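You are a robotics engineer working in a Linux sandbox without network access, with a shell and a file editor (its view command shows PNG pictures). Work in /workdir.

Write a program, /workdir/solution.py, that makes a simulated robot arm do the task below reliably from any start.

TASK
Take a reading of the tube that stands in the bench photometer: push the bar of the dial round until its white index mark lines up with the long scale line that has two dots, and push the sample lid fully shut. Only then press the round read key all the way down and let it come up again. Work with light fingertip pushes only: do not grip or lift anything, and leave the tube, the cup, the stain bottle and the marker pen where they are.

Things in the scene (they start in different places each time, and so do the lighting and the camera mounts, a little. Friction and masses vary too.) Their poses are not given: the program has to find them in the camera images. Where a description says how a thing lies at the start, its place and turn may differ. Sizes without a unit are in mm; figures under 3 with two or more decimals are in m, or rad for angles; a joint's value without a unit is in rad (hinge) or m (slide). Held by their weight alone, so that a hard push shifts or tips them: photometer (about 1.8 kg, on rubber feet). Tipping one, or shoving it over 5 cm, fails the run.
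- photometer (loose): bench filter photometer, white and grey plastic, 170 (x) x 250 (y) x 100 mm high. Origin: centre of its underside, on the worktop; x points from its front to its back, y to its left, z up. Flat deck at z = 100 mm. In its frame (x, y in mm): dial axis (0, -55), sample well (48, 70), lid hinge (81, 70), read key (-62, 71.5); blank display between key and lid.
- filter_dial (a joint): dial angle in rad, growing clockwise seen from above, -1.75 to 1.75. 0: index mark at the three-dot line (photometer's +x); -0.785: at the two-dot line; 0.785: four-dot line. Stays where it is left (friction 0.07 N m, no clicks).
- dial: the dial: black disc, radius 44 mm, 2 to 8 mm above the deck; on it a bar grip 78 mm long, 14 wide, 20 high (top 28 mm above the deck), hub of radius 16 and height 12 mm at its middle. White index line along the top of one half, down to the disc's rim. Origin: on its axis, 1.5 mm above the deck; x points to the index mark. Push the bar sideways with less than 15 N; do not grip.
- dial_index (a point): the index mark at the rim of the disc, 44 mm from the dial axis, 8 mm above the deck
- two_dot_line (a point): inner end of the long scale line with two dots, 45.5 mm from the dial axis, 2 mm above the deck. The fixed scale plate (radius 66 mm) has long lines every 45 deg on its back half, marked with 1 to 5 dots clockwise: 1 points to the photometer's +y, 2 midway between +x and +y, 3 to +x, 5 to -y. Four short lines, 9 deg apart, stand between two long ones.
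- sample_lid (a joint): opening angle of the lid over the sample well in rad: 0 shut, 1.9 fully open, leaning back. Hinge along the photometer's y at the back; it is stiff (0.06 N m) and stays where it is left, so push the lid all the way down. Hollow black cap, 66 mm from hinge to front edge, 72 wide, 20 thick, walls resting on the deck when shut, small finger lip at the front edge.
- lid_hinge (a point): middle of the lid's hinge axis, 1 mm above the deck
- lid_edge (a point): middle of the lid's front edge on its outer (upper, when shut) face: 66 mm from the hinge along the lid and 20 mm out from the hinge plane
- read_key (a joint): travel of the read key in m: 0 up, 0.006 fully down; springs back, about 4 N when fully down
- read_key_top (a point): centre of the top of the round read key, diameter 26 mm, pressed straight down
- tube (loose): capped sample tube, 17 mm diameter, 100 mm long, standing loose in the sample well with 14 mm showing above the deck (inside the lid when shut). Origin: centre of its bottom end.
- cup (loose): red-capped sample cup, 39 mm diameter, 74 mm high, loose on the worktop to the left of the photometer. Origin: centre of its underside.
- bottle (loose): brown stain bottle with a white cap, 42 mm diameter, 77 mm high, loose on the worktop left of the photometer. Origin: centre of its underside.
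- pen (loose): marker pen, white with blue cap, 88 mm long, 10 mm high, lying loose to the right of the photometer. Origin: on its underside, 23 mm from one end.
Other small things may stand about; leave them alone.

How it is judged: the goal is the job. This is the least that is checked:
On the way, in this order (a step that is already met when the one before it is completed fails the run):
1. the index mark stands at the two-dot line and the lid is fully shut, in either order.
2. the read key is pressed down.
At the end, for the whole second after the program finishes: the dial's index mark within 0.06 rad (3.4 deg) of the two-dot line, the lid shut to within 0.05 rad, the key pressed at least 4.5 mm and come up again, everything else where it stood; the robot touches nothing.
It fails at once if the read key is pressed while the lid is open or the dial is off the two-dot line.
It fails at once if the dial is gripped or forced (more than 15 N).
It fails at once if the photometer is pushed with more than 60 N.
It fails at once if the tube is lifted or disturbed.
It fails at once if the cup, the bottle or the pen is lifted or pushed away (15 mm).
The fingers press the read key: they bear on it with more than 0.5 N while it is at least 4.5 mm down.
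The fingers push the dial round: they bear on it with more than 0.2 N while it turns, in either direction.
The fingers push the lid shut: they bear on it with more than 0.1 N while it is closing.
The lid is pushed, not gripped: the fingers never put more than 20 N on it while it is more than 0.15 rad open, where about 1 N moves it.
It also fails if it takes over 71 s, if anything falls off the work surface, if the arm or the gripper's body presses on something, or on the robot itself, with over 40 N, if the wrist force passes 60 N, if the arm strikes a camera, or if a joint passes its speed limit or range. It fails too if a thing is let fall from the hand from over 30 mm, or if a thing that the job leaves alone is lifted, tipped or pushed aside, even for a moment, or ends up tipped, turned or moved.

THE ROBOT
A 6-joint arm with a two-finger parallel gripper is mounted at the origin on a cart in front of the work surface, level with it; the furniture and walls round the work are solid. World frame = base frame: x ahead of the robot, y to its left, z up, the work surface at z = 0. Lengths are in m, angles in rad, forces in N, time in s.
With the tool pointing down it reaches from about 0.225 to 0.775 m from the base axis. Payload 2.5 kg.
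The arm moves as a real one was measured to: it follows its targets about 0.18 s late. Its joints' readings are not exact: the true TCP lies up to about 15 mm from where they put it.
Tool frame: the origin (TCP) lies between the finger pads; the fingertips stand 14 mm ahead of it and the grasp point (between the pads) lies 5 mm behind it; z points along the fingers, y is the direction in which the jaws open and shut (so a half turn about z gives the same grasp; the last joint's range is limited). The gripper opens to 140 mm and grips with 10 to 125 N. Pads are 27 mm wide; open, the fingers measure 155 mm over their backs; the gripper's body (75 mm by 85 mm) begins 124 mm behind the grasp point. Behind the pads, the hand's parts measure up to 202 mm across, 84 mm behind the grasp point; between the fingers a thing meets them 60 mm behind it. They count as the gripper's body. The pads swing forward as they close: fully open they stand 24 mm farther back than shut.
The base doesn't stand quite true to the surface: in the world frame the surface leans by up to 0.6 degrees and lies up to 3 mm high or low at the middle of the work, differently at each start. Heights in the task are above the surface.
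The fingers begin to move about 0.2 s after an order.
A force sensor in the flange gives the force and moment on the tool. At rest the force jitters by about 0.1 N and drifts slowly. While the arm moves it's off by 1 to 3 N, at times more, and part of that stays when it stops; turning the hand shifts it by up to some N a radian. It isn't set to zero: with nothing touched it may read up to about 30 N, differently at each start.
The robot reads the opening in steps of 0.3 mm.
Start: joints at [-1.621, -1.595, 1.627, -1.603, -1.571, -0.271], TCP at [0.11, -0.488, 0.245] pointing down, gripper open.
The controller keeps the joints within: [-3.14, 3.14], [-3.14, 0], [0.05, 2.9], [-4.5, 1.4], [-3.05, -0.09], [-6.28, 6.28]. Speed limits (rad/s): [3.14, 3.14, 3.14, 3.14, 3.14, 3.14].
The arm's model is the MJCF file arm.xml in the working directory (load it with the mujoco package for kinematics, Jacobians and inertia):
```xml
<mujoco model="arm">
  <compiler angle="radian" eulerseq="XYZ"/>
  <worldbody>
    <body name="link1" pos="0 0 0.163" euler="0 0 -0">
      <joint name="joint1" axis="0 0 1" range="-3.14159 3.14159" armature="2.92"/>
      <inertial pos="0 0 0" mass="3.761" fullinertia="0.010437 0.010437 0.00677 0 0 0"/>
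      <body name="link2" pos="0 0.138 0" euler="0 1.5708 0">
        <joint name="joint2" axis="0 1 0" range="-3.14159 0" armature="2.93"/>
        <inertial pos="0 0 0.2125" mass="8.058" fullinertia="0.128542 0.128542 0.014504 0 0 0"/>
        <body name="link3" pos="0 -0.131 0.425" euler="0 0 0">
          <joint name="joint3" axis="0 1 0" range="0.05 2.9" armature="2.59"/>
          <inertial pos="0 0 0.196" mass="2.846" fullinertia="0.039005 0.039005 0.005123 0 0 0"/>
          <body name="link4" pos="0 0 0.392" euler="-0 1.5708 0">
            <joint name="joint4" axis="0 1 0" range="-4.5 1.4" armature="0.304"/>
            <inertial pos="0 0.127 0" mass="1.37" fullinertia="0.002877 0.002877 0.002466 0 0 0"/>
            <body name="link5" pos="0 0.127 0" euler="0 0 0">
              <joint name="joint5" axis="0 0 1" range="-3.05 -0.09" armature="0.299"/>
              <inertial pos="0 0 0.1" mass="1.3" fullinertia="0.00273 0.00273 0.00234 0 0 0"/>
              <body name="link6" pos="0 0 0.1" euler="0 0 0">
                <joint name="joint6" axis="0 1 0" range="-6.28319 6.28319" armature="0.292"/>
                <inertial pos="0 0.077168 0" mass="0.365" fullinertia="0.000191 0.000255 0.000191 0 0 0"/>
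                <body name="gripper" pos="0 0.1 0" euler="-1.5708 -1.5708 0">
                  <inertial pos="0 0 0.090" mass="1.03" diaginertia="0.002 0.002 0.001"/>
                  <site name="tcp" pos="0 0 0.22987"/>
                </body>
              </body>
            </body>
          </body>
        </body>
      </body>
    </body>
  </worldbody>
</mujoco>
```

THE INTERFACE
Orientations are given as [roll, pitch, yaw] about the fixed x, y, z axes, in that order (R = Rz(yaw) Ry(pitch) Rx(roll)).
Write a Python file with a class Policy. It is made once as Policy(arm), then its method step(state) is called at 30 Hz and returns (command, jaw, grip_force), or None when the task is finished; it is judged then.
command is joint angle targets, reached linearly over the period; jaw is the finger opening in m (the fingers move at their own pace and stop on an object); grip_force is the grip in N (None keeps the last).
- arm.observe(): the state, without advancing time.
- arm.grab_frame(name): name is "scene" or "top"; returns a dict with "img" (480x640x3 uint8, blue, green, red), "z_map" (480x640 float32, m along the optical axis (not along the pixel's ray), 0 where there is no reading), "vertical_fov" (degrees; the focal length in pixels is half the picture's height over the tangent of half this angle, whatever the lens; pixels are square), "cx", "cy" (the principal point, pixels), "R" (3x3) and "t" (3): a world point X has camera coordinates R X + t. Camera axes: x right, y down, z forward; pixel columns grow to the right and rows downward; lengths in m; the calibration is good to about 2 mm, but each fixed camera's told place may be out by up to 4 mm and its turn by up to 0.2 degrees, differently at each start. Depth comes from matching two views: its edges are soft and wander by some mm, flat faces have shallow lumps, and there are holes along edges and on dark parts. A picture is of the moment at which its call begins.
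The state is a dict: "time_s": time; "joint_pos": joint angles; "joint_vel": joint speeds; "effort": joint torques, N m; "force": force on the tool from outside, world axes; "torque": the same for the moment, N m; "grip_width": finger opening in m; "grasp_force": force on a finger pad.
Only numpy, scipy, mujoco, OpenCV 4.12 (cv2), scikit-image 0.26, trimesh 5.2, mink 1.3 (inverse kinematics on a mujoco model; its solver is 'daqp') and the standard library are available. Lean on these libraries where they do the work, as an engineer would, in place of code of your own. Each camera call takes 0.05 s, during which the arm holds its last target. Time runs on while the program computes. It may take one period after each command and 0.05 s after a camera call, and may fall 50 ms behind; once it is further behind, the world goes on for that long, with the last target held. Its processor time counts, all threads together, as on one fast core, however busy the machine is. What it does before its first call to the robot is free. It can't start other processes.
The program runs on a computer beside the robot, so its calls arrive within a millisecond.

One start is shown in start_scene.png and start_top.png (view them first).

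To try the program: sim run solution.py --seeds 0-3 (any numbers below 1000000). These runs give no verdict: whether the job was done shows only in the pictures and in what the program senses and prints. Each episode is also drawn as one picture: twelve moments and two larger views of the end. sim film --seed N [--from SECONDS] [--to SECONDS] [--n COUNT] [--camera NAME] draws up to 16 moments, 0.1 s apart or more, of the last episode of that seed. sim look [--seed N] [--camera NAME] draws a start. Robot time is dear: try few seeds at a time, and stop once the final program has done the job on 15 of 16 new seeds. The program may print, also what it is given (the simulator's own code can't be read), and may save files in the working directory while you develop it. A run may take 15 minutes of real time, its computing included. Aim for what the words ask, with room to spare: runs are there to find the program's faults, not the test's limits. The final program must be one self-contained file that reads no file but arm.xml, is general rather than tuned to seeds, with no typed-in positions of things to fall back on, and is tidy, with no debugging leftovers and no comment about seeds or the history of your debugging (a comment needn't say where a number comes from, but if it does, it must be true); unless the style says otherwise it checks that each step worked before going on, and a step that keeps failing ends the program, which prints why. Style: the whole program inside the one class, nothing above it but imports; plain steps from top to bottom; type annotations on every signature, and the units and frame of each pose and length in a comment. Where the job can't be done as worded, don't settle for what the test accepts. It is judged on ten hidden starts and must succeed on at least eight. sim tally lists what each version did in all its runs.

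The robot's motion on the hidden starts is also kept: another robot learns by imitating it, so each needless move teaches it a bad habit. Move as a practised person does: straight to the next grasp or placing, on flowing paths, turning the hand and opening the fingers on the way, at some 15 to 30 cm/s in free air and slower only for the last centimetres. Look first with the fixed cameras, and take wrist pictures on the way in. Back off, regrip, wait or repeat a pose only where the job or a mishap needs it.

View /workdir/start_scene.png

View /workdir/start_top.png

```bash
cd /workdir; ls -la; cat arm.xml | head -5; sim --help; sim run --help; sim look --help; sim film --help; nproc
```

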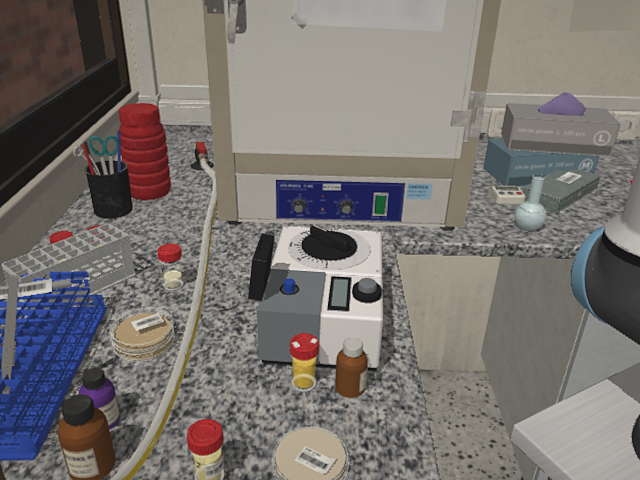

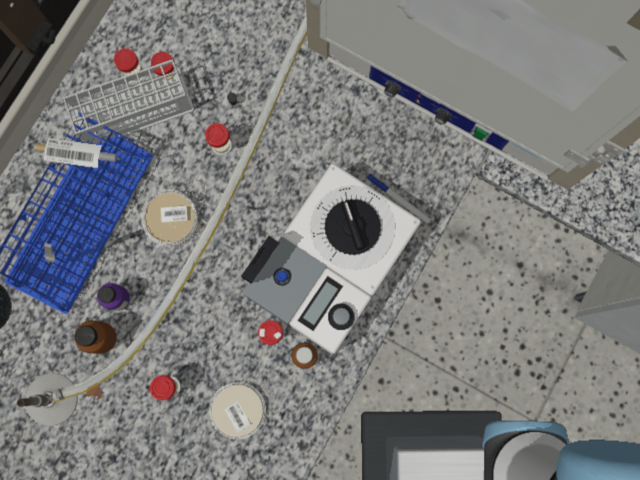

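```text
total 960
drwxr-xr-x  3 agent agent   4096 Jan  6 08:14 .
drwxr-xr-x 23 root  root    4096 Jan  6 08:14 ..
-rw-r--r--  1 agent agent   1910 Jan  1  1970 arm.xml
drwxr-xr-x  2 agent agent   4096 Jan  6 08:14 pics
-rw-r--r--  1 agent agent 465365 Jan  1  1970 start_scene.png
-rw-r--r--  1 agent agent 496233 Jan  1  1970 start_top.png
<mujoco model="arm">
  <compiler angle="radian" eulerseq="XYZ"/>
  <worldbody>
    <body name="link1" pos="0 0 0.163" euler="0 0 -0">
      <joint name="joint1" axis="0 0 1" range="-3.14159 3.14159" armature="2.92"/>
usage: sim [-h] {run,look,film,tally} ...

positional arguments:
  {run,look,film,tally}

options:
  -h, --help            show this help message and exit
usage: sim run [-h] [--seeds SEEDS] [--film] program

positional arguments:
  program

options:
  -h, --help     show this help message and exit
  --seeds SEEDS
  --film
usage: sim look [-h] [--seed SEED] [--camera CAMERA]

options:
  -h, --help       show this help message and exit
  --seed SEED
  --camera CAMERA
usage: sim film [-h] [--seed SEED] [--from START] [--to STOP] [--n N]
                [--camera CAMERA]

options:
  -h, --help       show this help message and exit
  --seed SEED
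  --from START
  --to STOP
  --n N
  --camera CAMERA
4
```

```bash
cd /workdir; mkdir -p dev data; cat > dev/grab.py <<'E'
import pickle, os, numpy as np
class Policy:
    def __init__(self, arm):
        self.arm=arm
    def step(self, s):
        d={'state':s}
        for n in ('top','scene'):
            d[n]=self.arm.grab_frame(n)
        d['top2']=self.arm.grab_frame('top')
        k=len(os.listdir('/workdir/data'))
        pickle.dump(d,open(f'/workdir/data/g{k:03d}.pkl','wb'))
        print(k,s, {n:{a:b for a,b in d[n].items() if a not in('img','z_map')} for n in('top','scene')})
        return None
E
sim run dev/grab.py --seeds 0-0; ls data pics; sim tally
```

```text
seed 0: ran (1.45 s)
  peaks (forces smoothed over 0.04 s; joint_speed as a share of its limit): {'wrist_N': 0.02, 'joint_speed': 0.0}
  printed:
    0 {'time_s': 0.0, 'joint_pos': array([-1.621296, -1.5945  ,  1.6272  , -1.6035  , -1.5708  , -0.271308]), 'joint_vel': array([ 0.0003707 , -0.0005681 , -0.00131248, -0.00052682, -0.00103859,
           -0.00018082]), 'effort': array([-6.57891524e-02, -2.26620307e+01, -2.36761530e+01, -2.62681676e+00,
            7.50605722e-04,  5.06647314e-03]), 'force': array([  7.45384193,  14.39929415, -24.12347426]), 'torque': array([ 0.49051616, -0.0212517 ,  0.14011382]), 'grasp_force': 0.0, 'grip_width': 0.13987999999999998} {'top': {'vertical_fov': 31.52128367863168, 'cx': 332.2901284355397, 'cy': 234.91217679897414, 'R': array([[ 0.00403403, -0.9999868 , -0.0031828 ],
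           [-0.98683923, -0.00346643, -0.16166729],
           [ 0.16165412,  0.00379308, -0.98684019]]), 't': array([0.29125205, 0.50714063, 1.35567979])}, 'scene': {'vertical_fov': 45.15462713957612, 'cx': 319.1712484702715, 'cy': 243.1704704727923, 'R': array([[-0.49028498, -0.8710558 , -0.02970554],
           [-0.40564873,  0.25822586, -0.87679446],
           [ 0.77140764, -0.41782914, -0.47994694]]), 't': array([0.45775851, 0.22574737, 0.67708652])}}
1 run
data:
g000.pkl

pics:
version 1, dev/grab.py: 1 runs, on seeds 0; peak wrist force 0 N, highest fall 0 mm, largest shift of a thing to be left alone 0 mm
The program as it stands hasn't run.
```

```bash
cd /workdir; sim run dev/grab.py --seeds 1-11 | grep -E '^seed'; ls data pics; cat > dev/mont.py <<'E'
import pickle,glob,cv2,numpy as np
fs=sorted(glob.glob('data/g*.pkl'))
for n in('top','scene'):
    ims=[pickle.load(open(f,'rb'))[n]['img'] for f in fs]
    cv2.imwrite(f'dev/m_{n}.png',np.vstack([np.hstack(ims[i:i+3]) for i in range(0,12,3)]))
for f in fs:
    d=pickle.load(open(f,'rb'))
    print([ (np.round(-d[n]['R'].T@d[n]['t'],3),round(d[n]['vertical_fov'],1)) for n in('top','scene')])
E
python dev/mont.py
```

View /workdir/dev/m_top.png

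View /workdir/dev/m_scene.png

```text
seed 1: ran (1.45 s)
seed 2: ran (1.45 s)
seed 3: ran (1.45 s)
seed 4: ran (1.45 s)
seed 5: ran (1.45 s)
seed 6: ran (1.45 s)
seed 7: ran (1.45 s)
seed 8: ran (1.45 s)
seed 9: ran (1.45 s)
seed 10: ran (1.45 s)
seed 11: ran (1.45 s)
data:
g000.pkl
g001.pkl
g002.pkl
g003.pkl
g004.pkl
g005.pkl
g006.pkl
g007.pkl
g008.pkl
g009.pkl
g010.pkl
g011.pkl

pics:
[(array([0.28 , 0.288, 1.421]), 31.5), (array([-0.206,  0.623,  0.536]), 45.2)]
[(array([0.268, 0.273, 1.433]), 31.5), (array([-0.207,  0.634,  0.538]), 45.2)]
[(array([0.294, 0.285, 1.417]), 31.5), (array([-0.187,  0.644,  0.542]), 45.2)]
[(array([0.264, 0.268, 1.441]), 31.5), (array([-0.211,  0.621,  0.543]), 45.2)]
[(array([0.292, 0.285, 1.417]), 31.5), (array([-0.192,  0.648,  0.563]), 45.2)]
[(array([0.258, 0.271, 1.441]), 31.5), (array([-0.2  ,  0.648,  0.536]), 45.2)]
[(array([0.277, 0.262, 1.445]), 31.5), (array([-0.185,  0.652,  0.565]), 45.2)]
[(array([0.277, 0.283, 1.412]), 31.5), (array([-0.222,  0.627,  0.531]), 45.2)]
[(array([0.262, 0.292, 1.432]), 31.5), (array([-0.22 ,  0.645,  0.555]), 45.2)]
[(array([0.264, 0.283, 1.439]), 31.5), (array([-0.205,  0.659,  0.536]), 45.2)]
[(array([0.28 , 0.275, 1.448]), 31.5), (array([-0.216,  0.644,  0.539]), 45.2)]
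[(array([0.254, 0.287, 1.409]), 31.5), (array([-0.221,  0.651,  0.548]), 45.2)]
```

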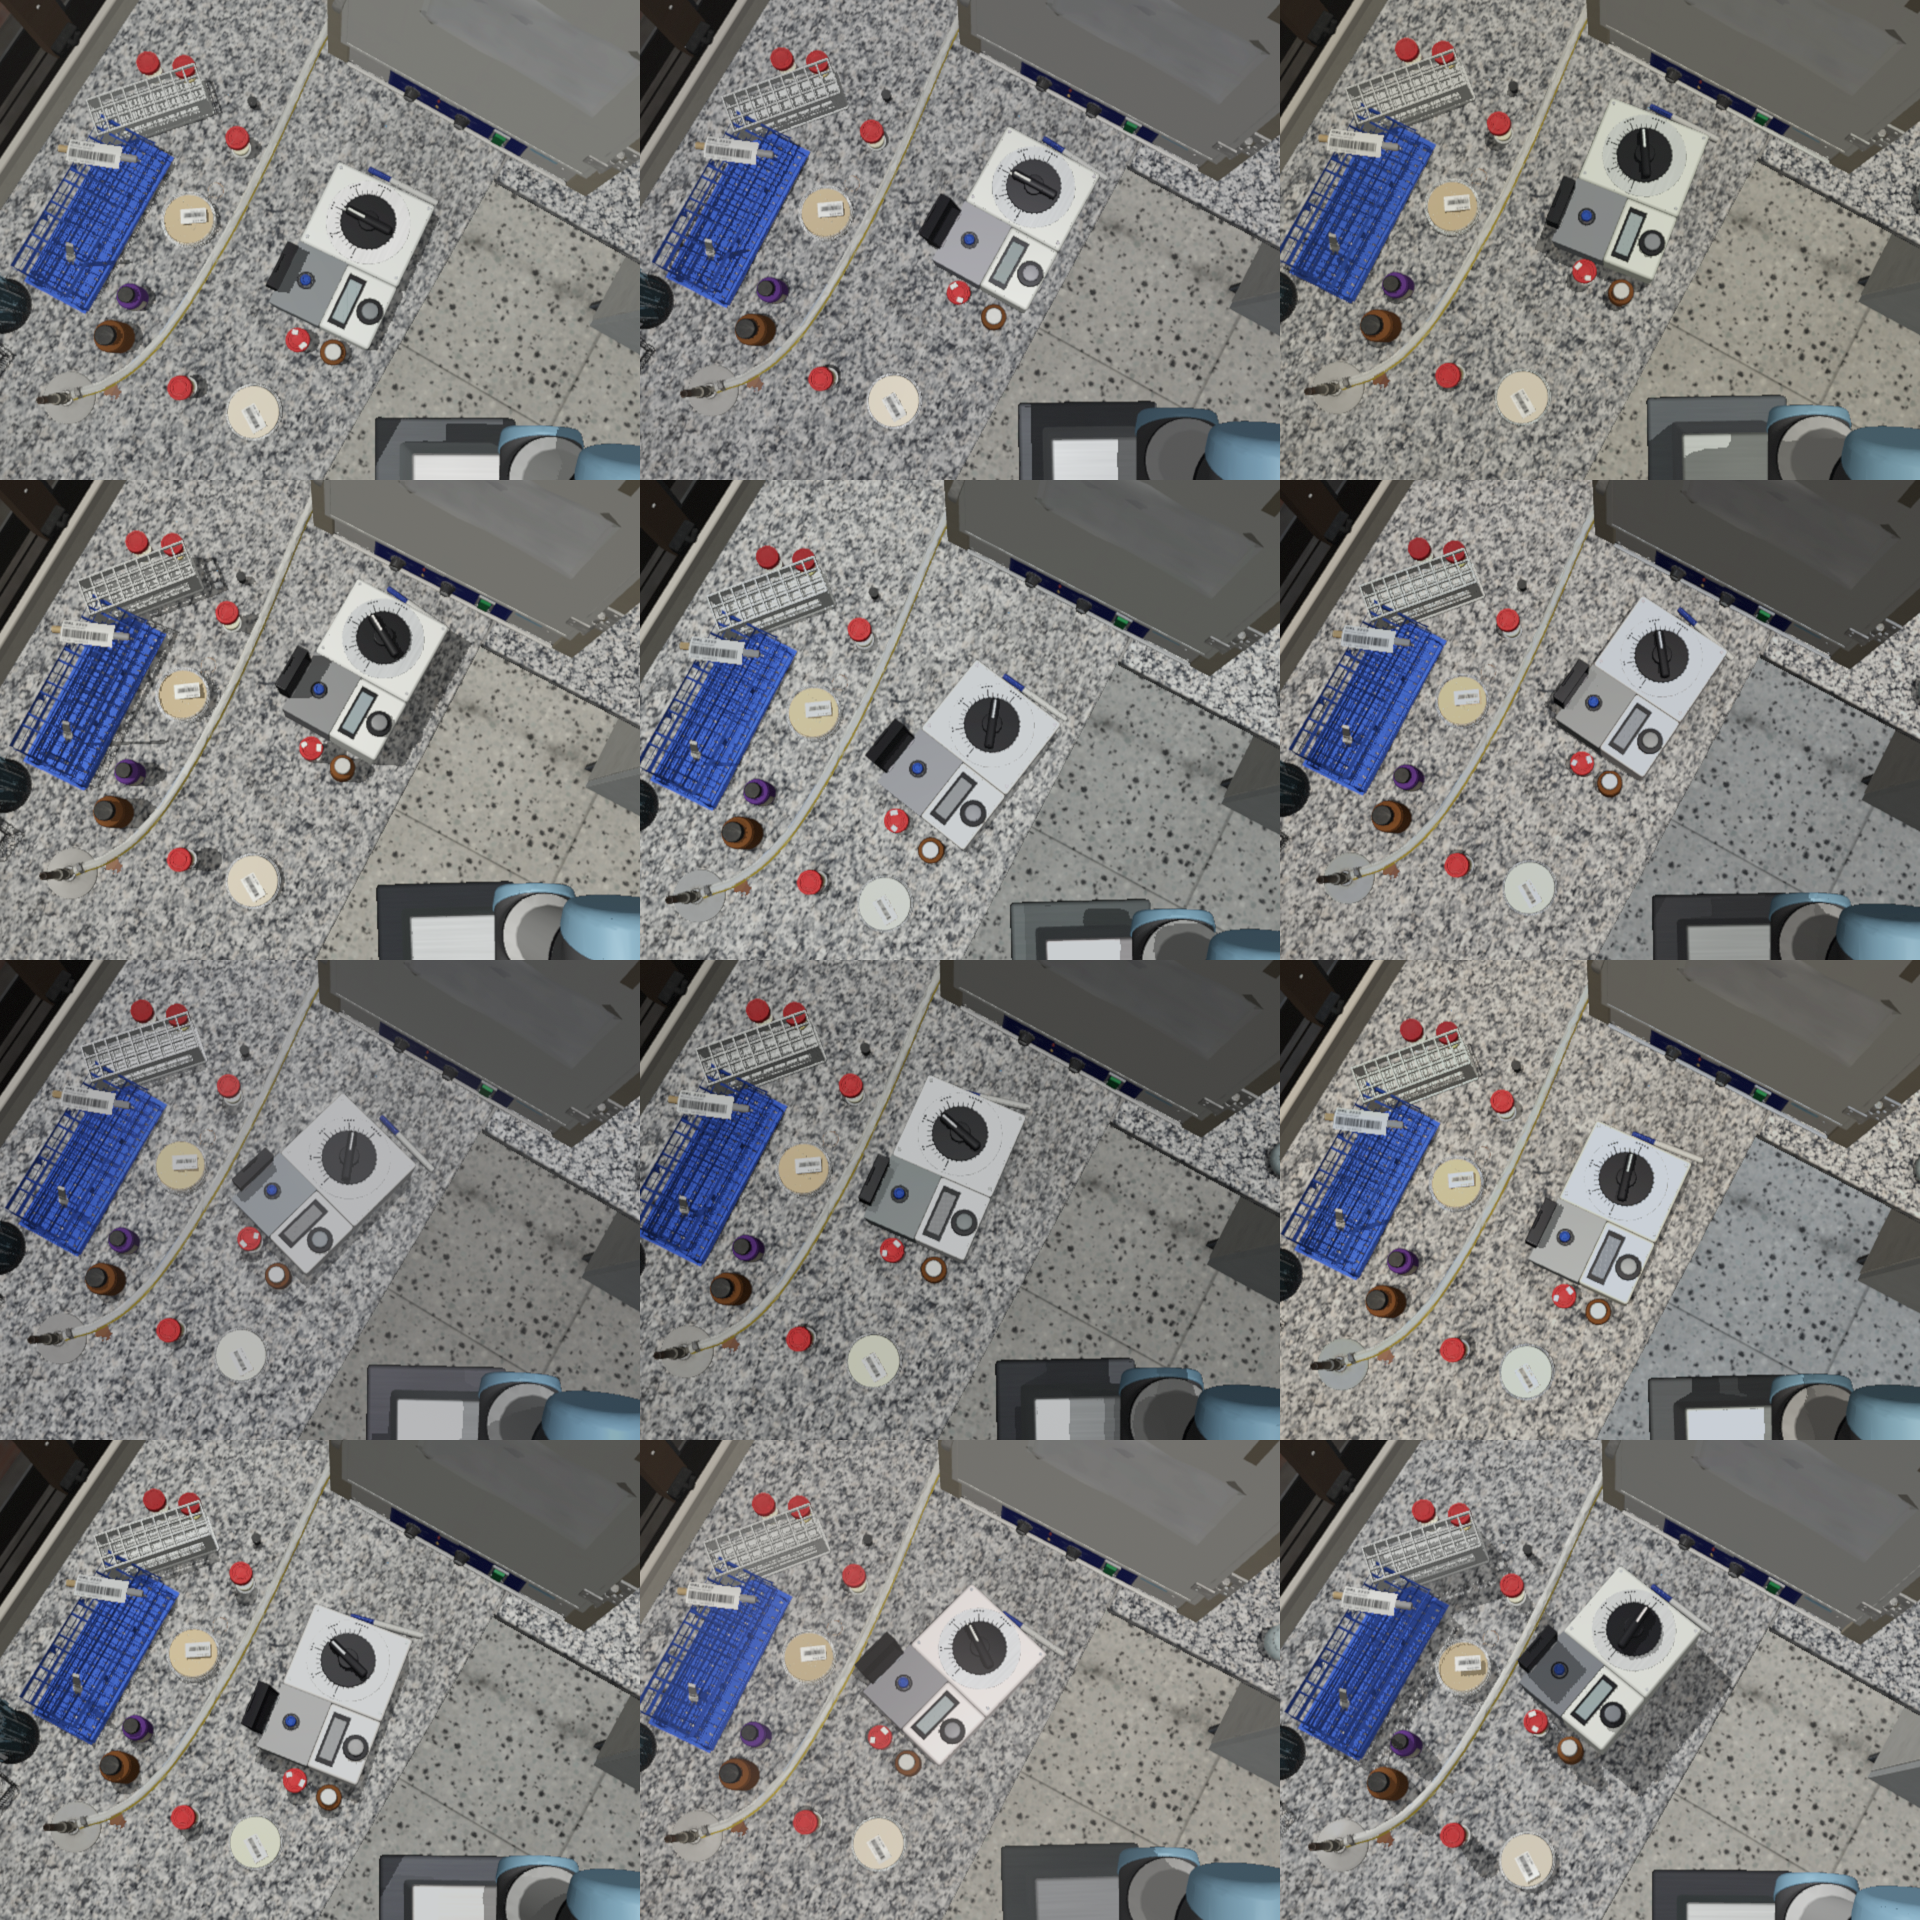

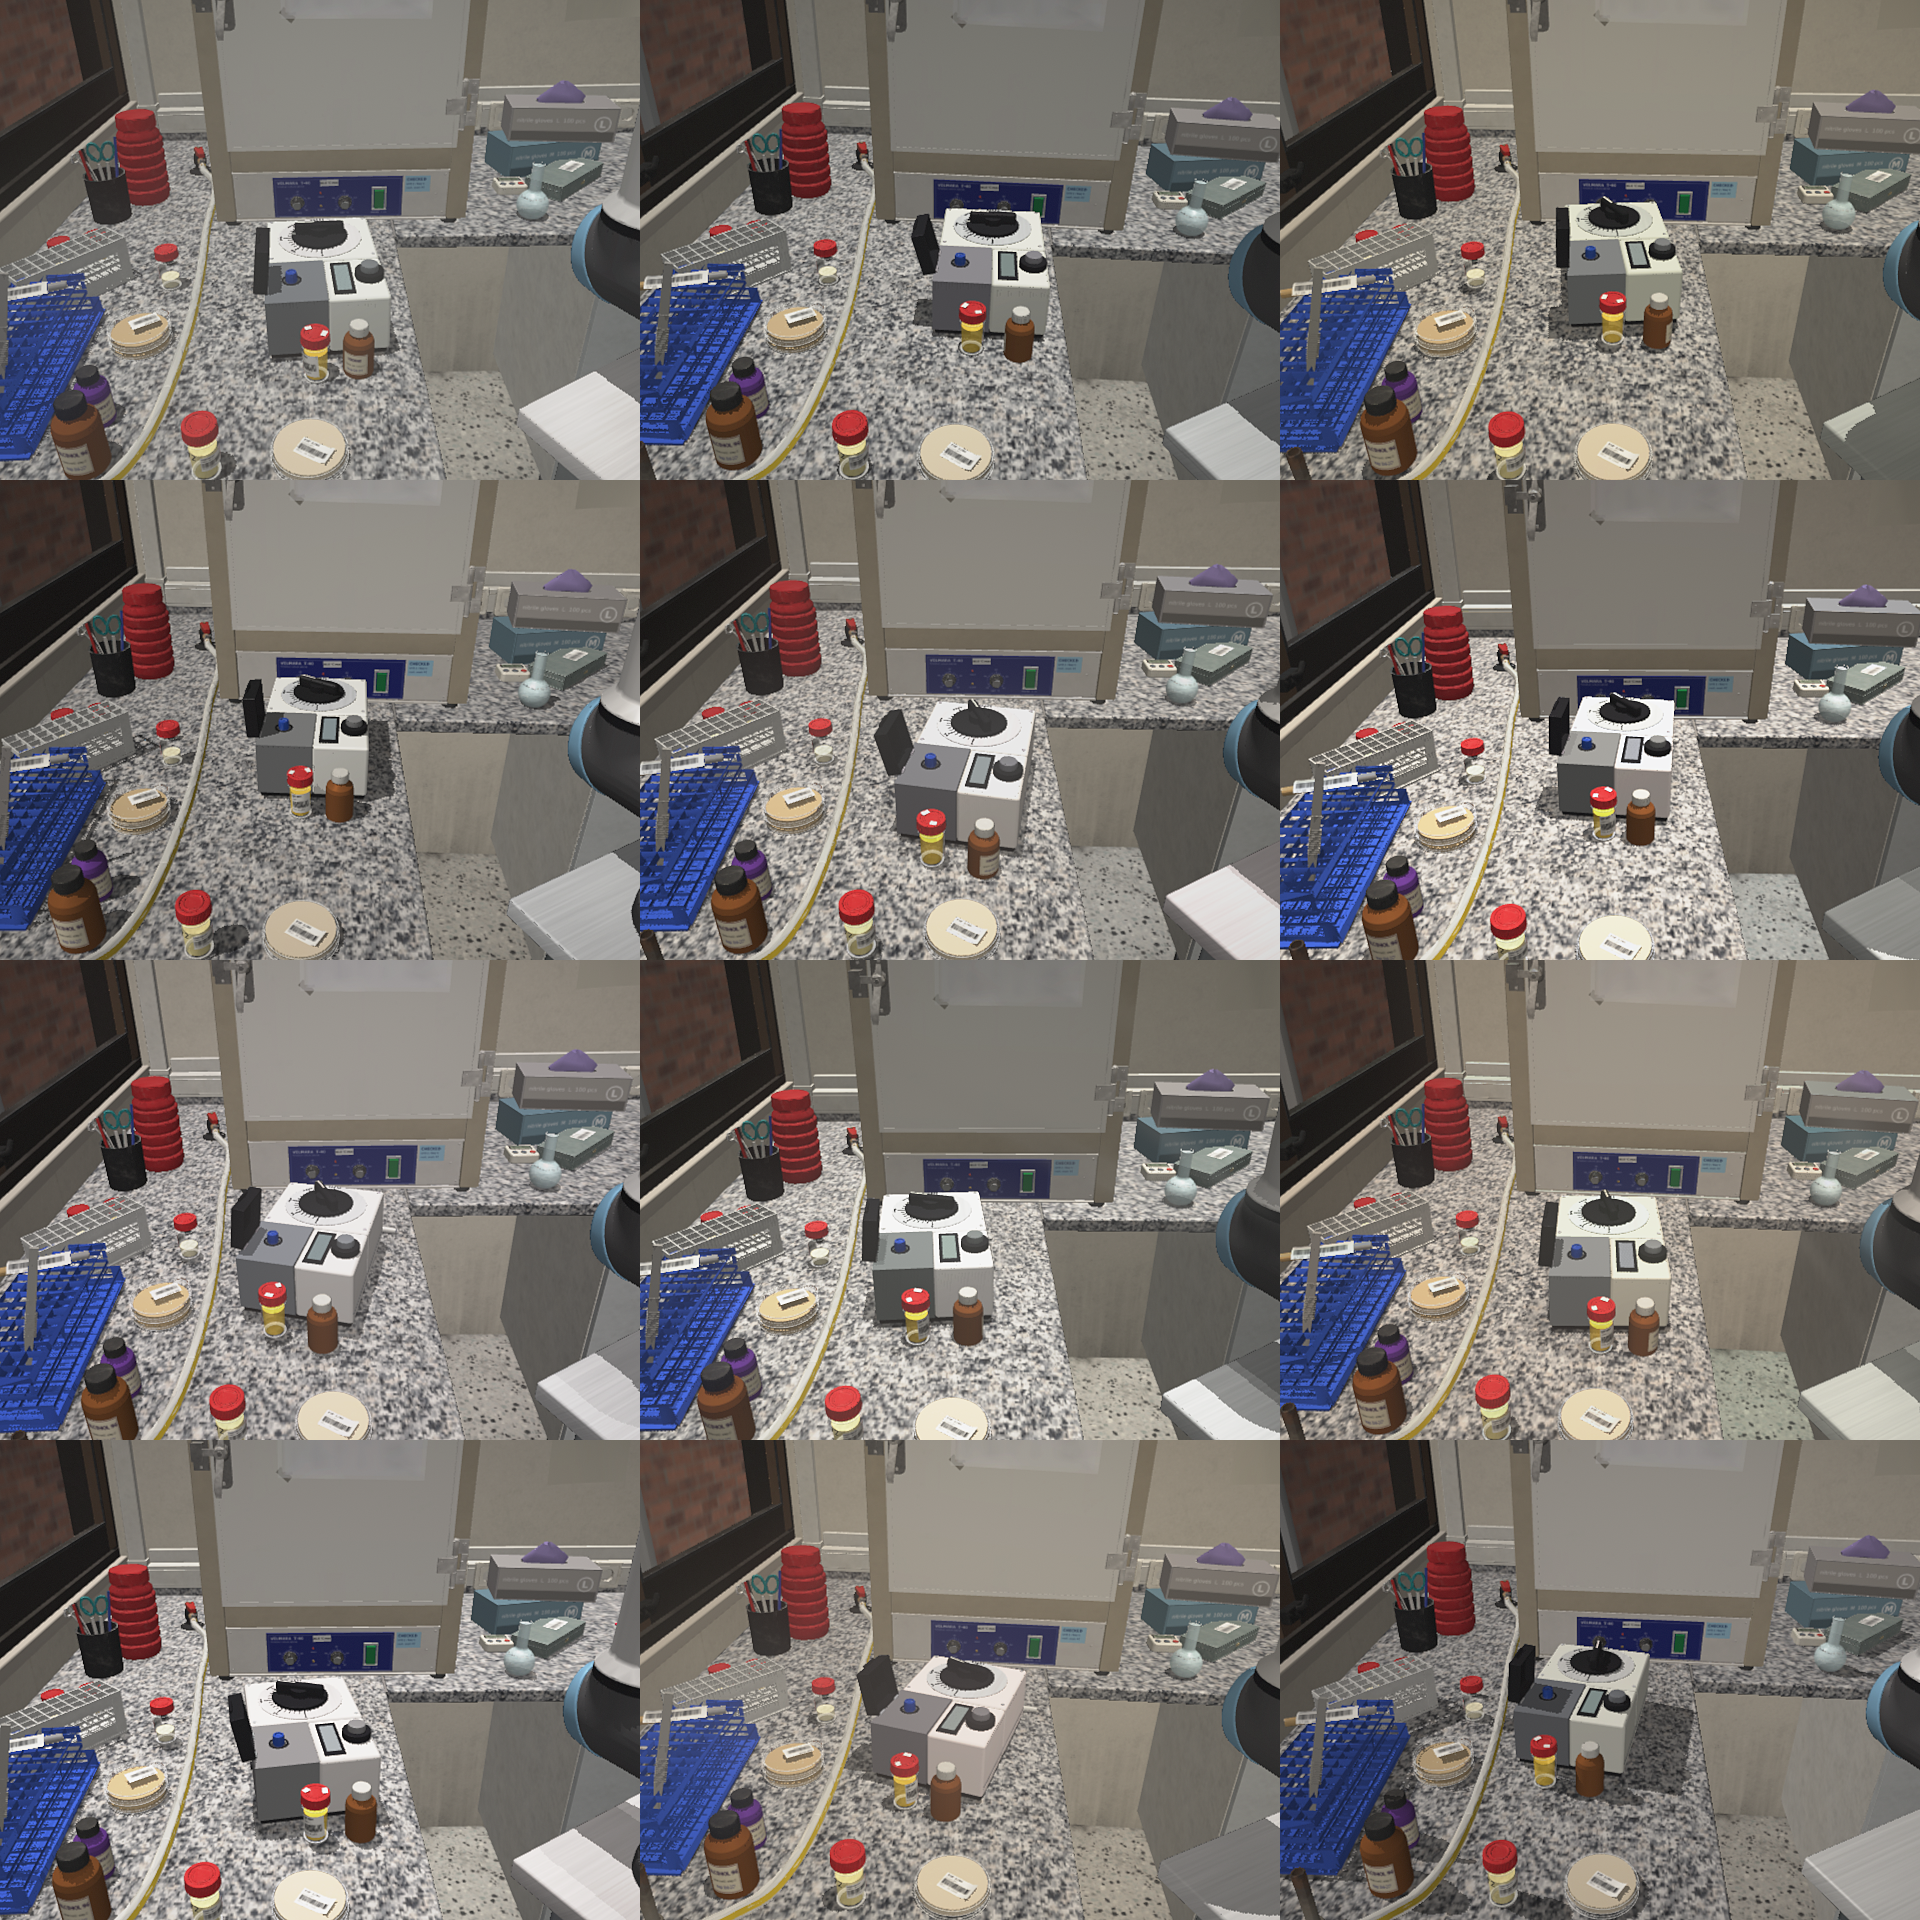

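```bash
cd /workdir; cat > dev/u.py <<'E'
import pickle,glob,cv2,numpy as np
def load(k): return pickle.load(open(f'/workdir/data/g{k:03d}.pkl','rb'))
def foc(f): return 240/np.tan(np.radians(f['vertical_fov'])/2)
def cloud(f):
    v,u=np.mgrid[:480,:640]; z=f['z_map']; F=foc(f)
    P=np.stack([(u-f['cx'])/F*z,(v-f['cy'])/F*z,z],-1)
    return (P-f['t'])@f['R'], z>0
E
cat > dev/a.py <<'E'
from u import *
d=load(3); out=[]
for n,(x0,y0) in (('top',(260,80)),('scene',(210,140))):
    f=d[n];W,ok=cloud(f)
    h=cv2.applyColorMap(np.clip((W[...,2]-0.07)/0.11*255,0,255).astype(np.uint8),cv2.COLORMAP_TURBO);h[~ok]=255
    out.append(np.hstack([cv2.resize(i[y0:y0+220,x0:x0+220],None,fx=4,fy=4,interpolation=cv2.INTER_CUBIC) for i in(f['img'],h)]))
cv2.imwrite('a.png',np.vstack(out))
M=np.full((700,700),-0.1)
for n in('top','scene'):
    W,ok=cloud(d[n]);P=W[ok]
    i=((1.1-P[:,0])/0.002).astype(int);j=((0.8-P[:,1])/0.002).astype(int);m=(i>=0)&(i<700)&(j>=0)&(j<700)
    np.maximum.at(M,(i[m],j[m]),P[m,2])
M=cv2.dilate(M,np.ones((2,2)))
h=cv2.applyColorMap(np.clip((M+0.1)/0.8*255,0,255).astype(np.uint8),cv2.COLORMAP_TURBO)
h=cv2.resize(h,None,fx=2,fy=2)
for x in np.arange(-0.2,1.1,0.1):
    y=int((1.1-x)*1000);cv2.line(h,(0,y),(1400,y),(128,128,128),1);cv2.putText(h,f'{x:.1f}',(0,y),0,0.5,(255,255,255))
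for x in np.arange(-0.5,0.8,0.1):
    y=int((0.8-x)*1000);cv2.line(h,(y,0),(y,1400),(128,128,128),1);cv2.putText(h,f'{x:.1f}',(y,15),0,0.5,(255,255,255))
cv2.imwrite('b.png',h)
print(np.std(d['top']['img'].astype(float)-d['top2']['img']), np.median(np.abs(d['top']['z_map']-d['top2']['z_map'])))
E
cd dev; python a.py
```

View /workdir/dev/a.png

View /workdir/dev/b.png

```text
0.6343194060027738 0.004029274
```

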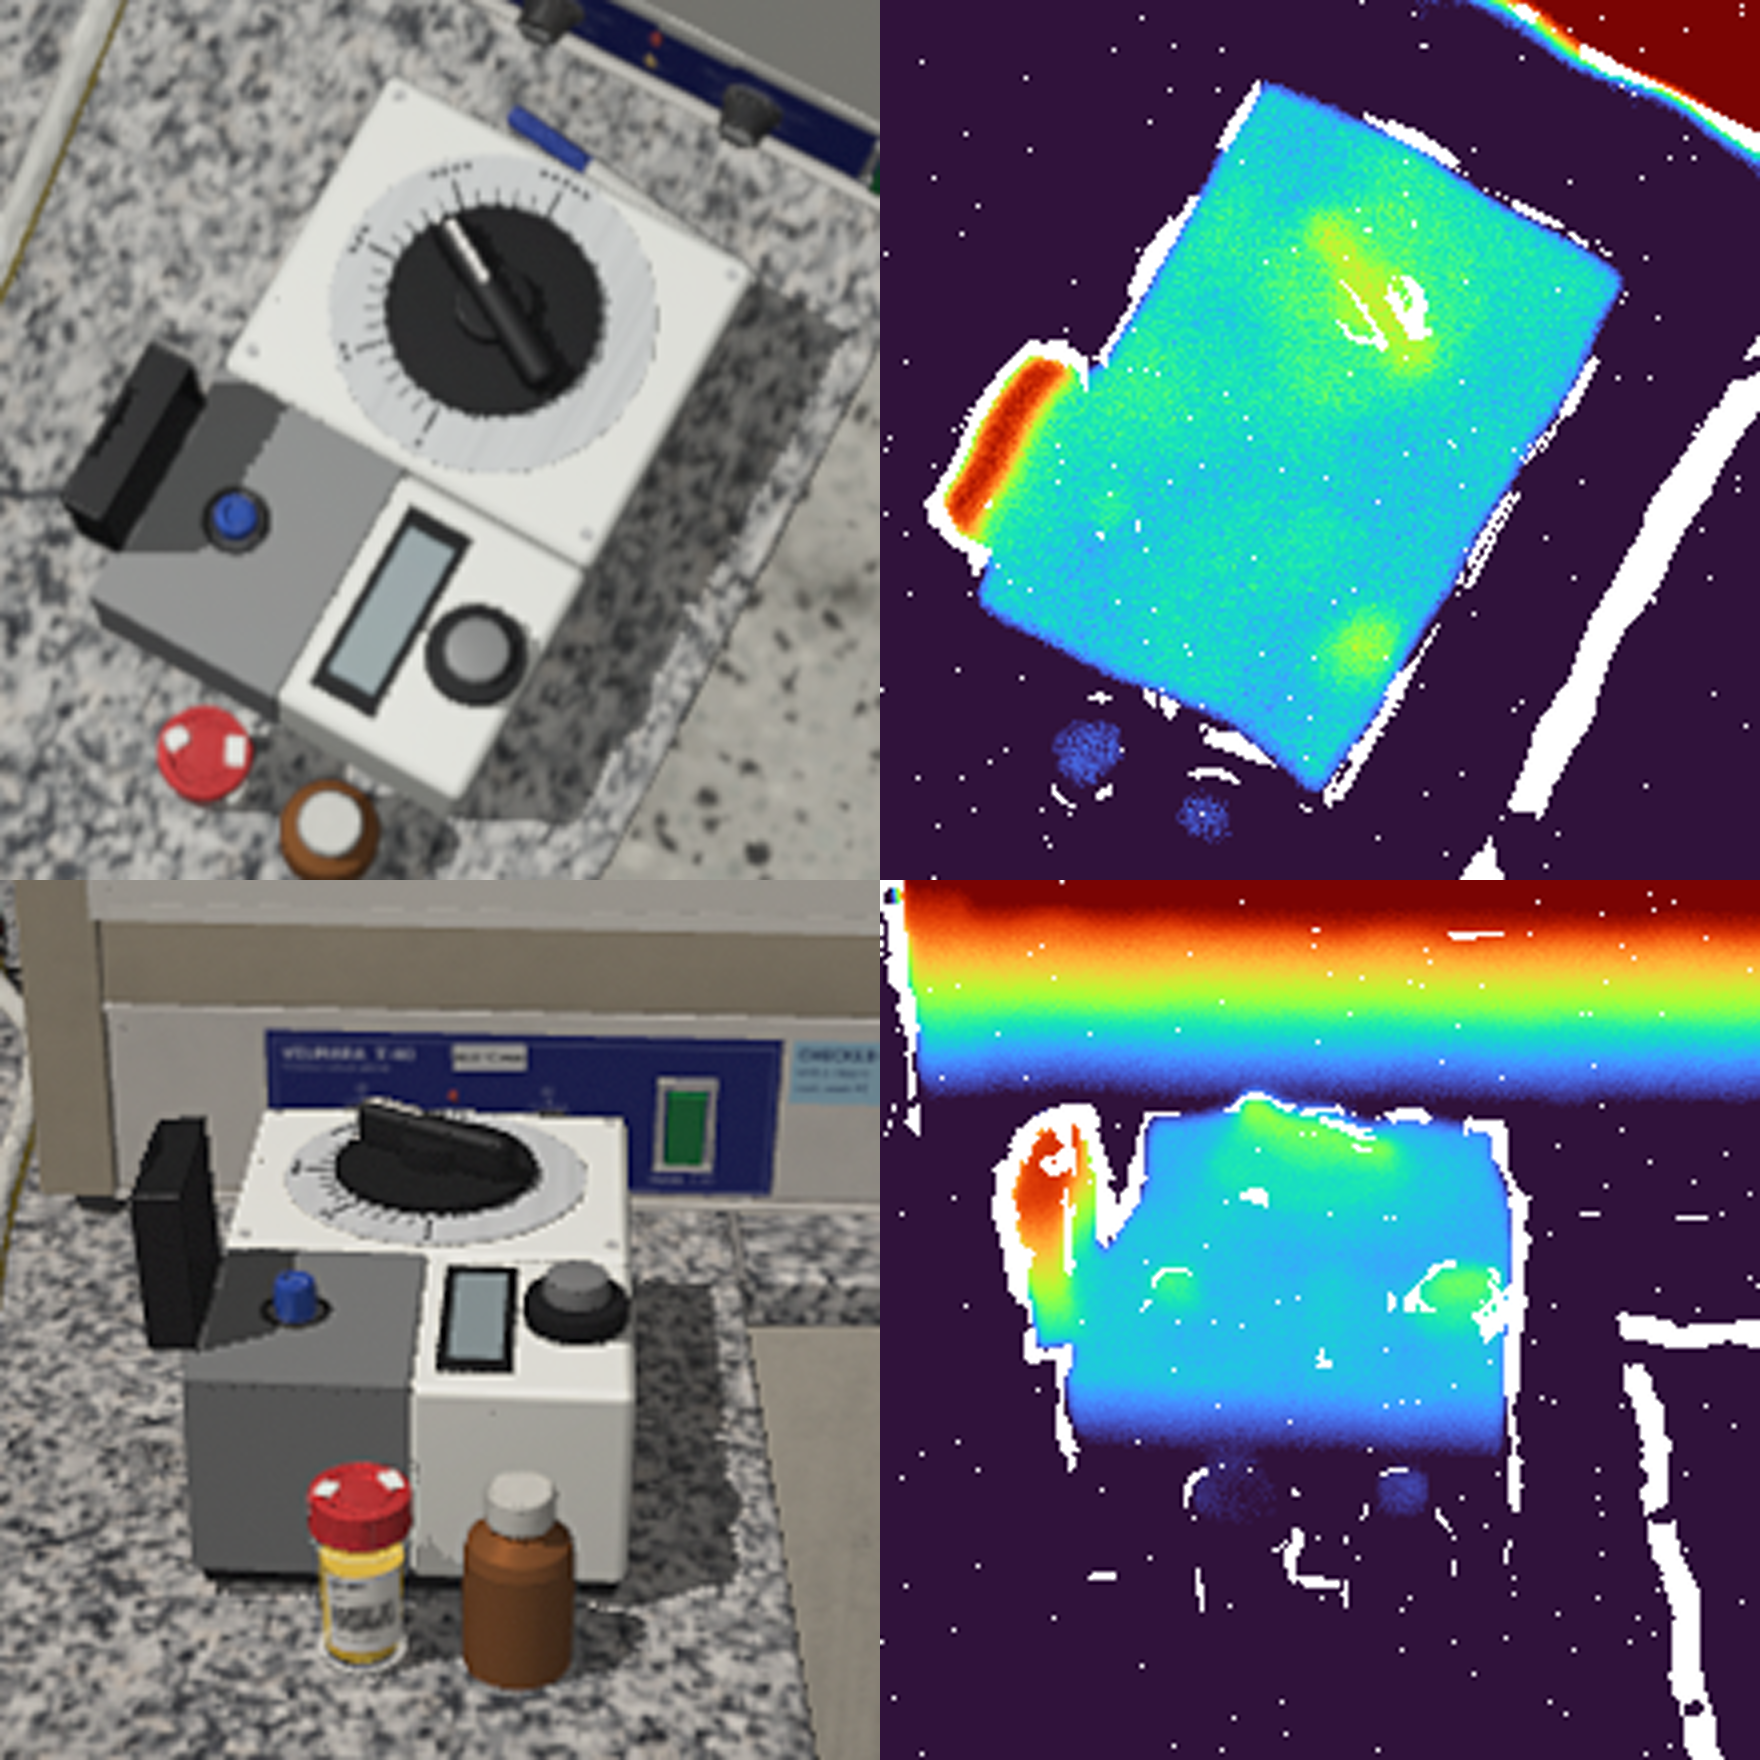

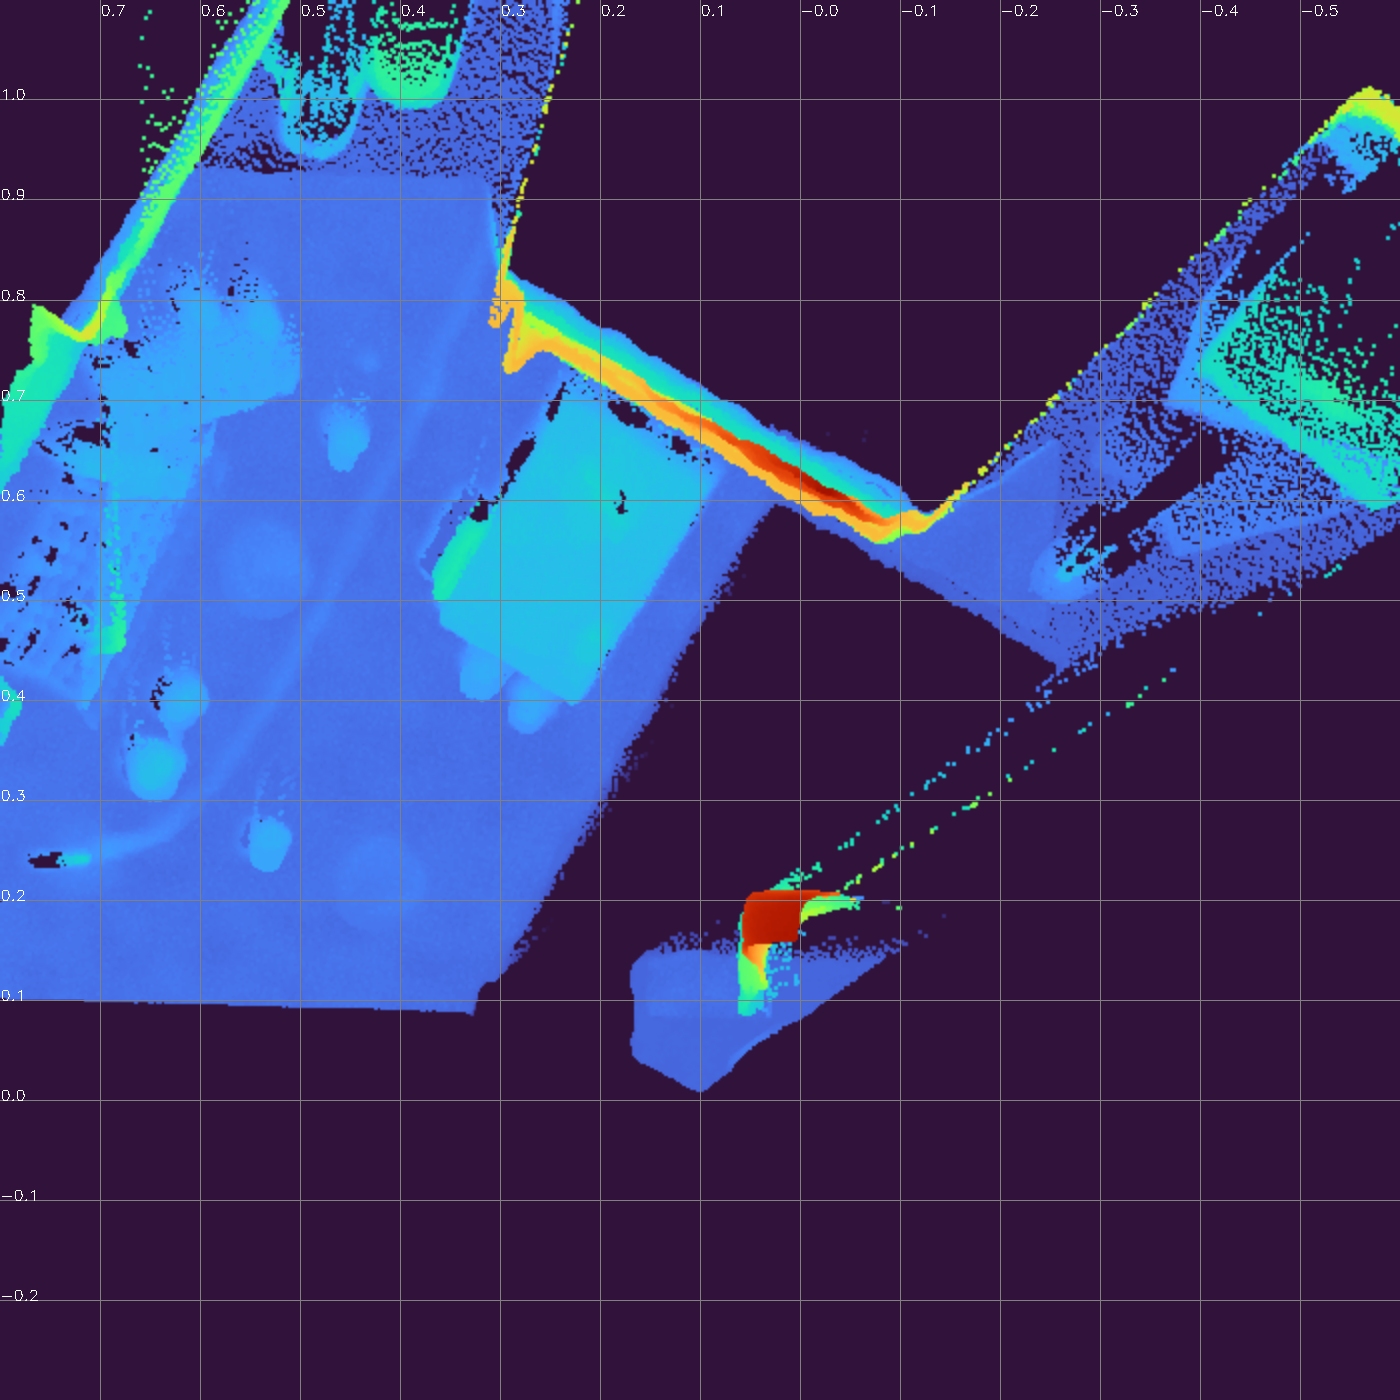

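```bash
cd /workdir/dev; cat >> u.py <<'E'
from scipy import ndimage as ni
def proj(f,X):
    c=X@f['R'].T+f['t'];return c[...,:2]/c[...,2:]*foc(f)+[f['cx'],f['cy']]
def Rz(a): return np.array([[np.cos(a),-np.sin(a),0],[np.sin(a),np.cos(a),0],[0,0,1]])
def coarse(f):
    W,ok=cloud(f)
    m=(ok&(abs(W[...,2]-0.108)<0.022)).astype(np.uint8)
    m=cv2.morphologyEx(m,cv2.MORPH_CLOSE,np.ones((3,3),np.uint8))
    m=cv2.morphologyEx(m,cv2.MORPH_OPEN,np.ones((15,15),np.uint8))
    n,l,st,_=cv2.connectedComponentsWithStats(m)
    k=1+np.argmax(st[1:,4]);P=W[(l==k)&ok]
    (x,y),(w,h),a=cv2.minAreaRect(P[:,:2].astype(np.float32))
    a=np.radians(a)+(np.pi/2 if w>h else 0)
    if np.cos(a)*x+np.sin(a)*y<0:a-=np.pi
    return np.array([x,y,np.median(P[:,2])]),a,(w,h)
def rect(f,o,a,z=0,s=0.00025):
    X,Y=np.meshgrid(np.arange(0.11,-0.11,-s),np.arange(0.14,-0.14,-s),indexing='ij')
    uv=proj(f,np.stack([X,Y,0*X+z],-1)@Rz(a).T+o).astype(np.float32)
    return cv2.remap(f['img'],uv[...,0],uv[...,1],cv2.INTER_CUBIC)
E
cat > a.py <<'E'
from u import *
for k in range(12):
    d=load(k);o,a,wh=coarse(d['top'])
    W,ok=cloud(d['scene']);L=(W[ok]-o)@Rz(a)
    dk=L[(abs(L[:,0])<.07)&(L[:,1]>0.0)&(L[:,1]<.11)&(abs(L[:,2])<.02)]
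    P=W[ok];n=np.array([-0.866,0.5,0]);dial=o+Rz(a)@[0,-.055,0]
    Q=P[(abs((P-dial)@[0.5,.866,0])<0.1)&((P-dial)@n<-0.07)&((P-dial)@n>-0.3)]
    print(k,o.round(4),round(np.degrees(a),1),np.round(wh,3),np.median(dk[:,2]).round(4),[np.median((dial-Q[abs(Q[:,2]-z)<.02])@n).round(3) for z in(.15,.2,.3,.4)],dial@n)
d=load(0);o,a,wh=coarse(d['top'])
im=np.vstack([rect(d[n],o,a) for n in('top','scene')])
cv2.imwrite('a.png',im)
E
python a.py
```

View /workdir/dev/a.png

```text
0 [0.4685 0.2613 0.1076] 64.7 [0.17  0.253] -0.0044 [np.float64(0.229), np.float64(0.206), np.float64(0.208), np.float64(0.207)] -0.32992001382212
1 [0.5116 0.2186 0.0958] 60.0 [0.182 0.246] 0.0015 [np.float64(0.174), np.float64(0.151), np.float64(0.15), np.float64(0.147)] -0.3887581698730651
2 [0.5415 0.2442 0.1021] 67.2 [0.17  0.255] -0.0027 [np.float64(0.155), np.float64(0.134), np.float64(0.134), np.float64(0.135)] -0.40144189162466054
3 [0.5579 0.2271 0.1044] 57.3 [0.172 0.253] -0.0053 [np.float64(0.127), np.float64(0.104), np.float64(0.105), np.float64(0.104)] -0.424548065881971
4 [0.4511 0.2843 0.1006] 49.6 [0.184 0.251] 0.0037 [np.float64(0.258), np.float64(0.236), np.float64(0.236), np.float64(0.236)] -0.30261022501166673
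5 [0.5384 0.2286 0.0986] 54.8 [0.171 0.249] 0.0023 [np.float64(0.153), np.float64(0.131), np.float64(0.131), np.float64(0.131)] -0.40676888257721583
6 [0.496  0.285  0.1087] 46.2 [0.175 0.25 ] -0.0038 [np.float64(0.223), np.float64(0.199), np.float64(0.2), np.float64(0.2)] -0.3403809230841684
7 [0.5217 0.2981 0.1075] 66.3 [0.172 0.252] -0.0087 [np.float64(0.203), np.float64(0.181), np.float64(0.182), np.float64(0.18)] -0.3574145022572551
8 [0.4669 0.2761 0.0991] 65.9 [0.169 0.249] 0.0018 [np.float64(0.246), np.float64(0.222), np.float64(0.221), np.float64(0.221)] -0.32101744540415833
9 [0.4647 0.2984 0.1004] 69.4 [0.185 0.248] -0.0002 [np.float64(0.249), np.float64(0.228), np.float64(0.229), np.float64(0.228)] -0.3075251097171125
10 [0.4915 0.2912 0.1069] 43.7 [0.185 0.25 ] -0.004 [np.float64(0.23), np.float64(0.207), np.float64(0.209), np.float64(0.209)] -0.3328296258019311
11 [0.5318 0.2852 0.1001] 50.7 [0.17 0.25] -0.0024 [np.float64(0.182), np.float64(0.16), np.float64(0.16), np.float64(0.159)] -0.37220605540907825
```

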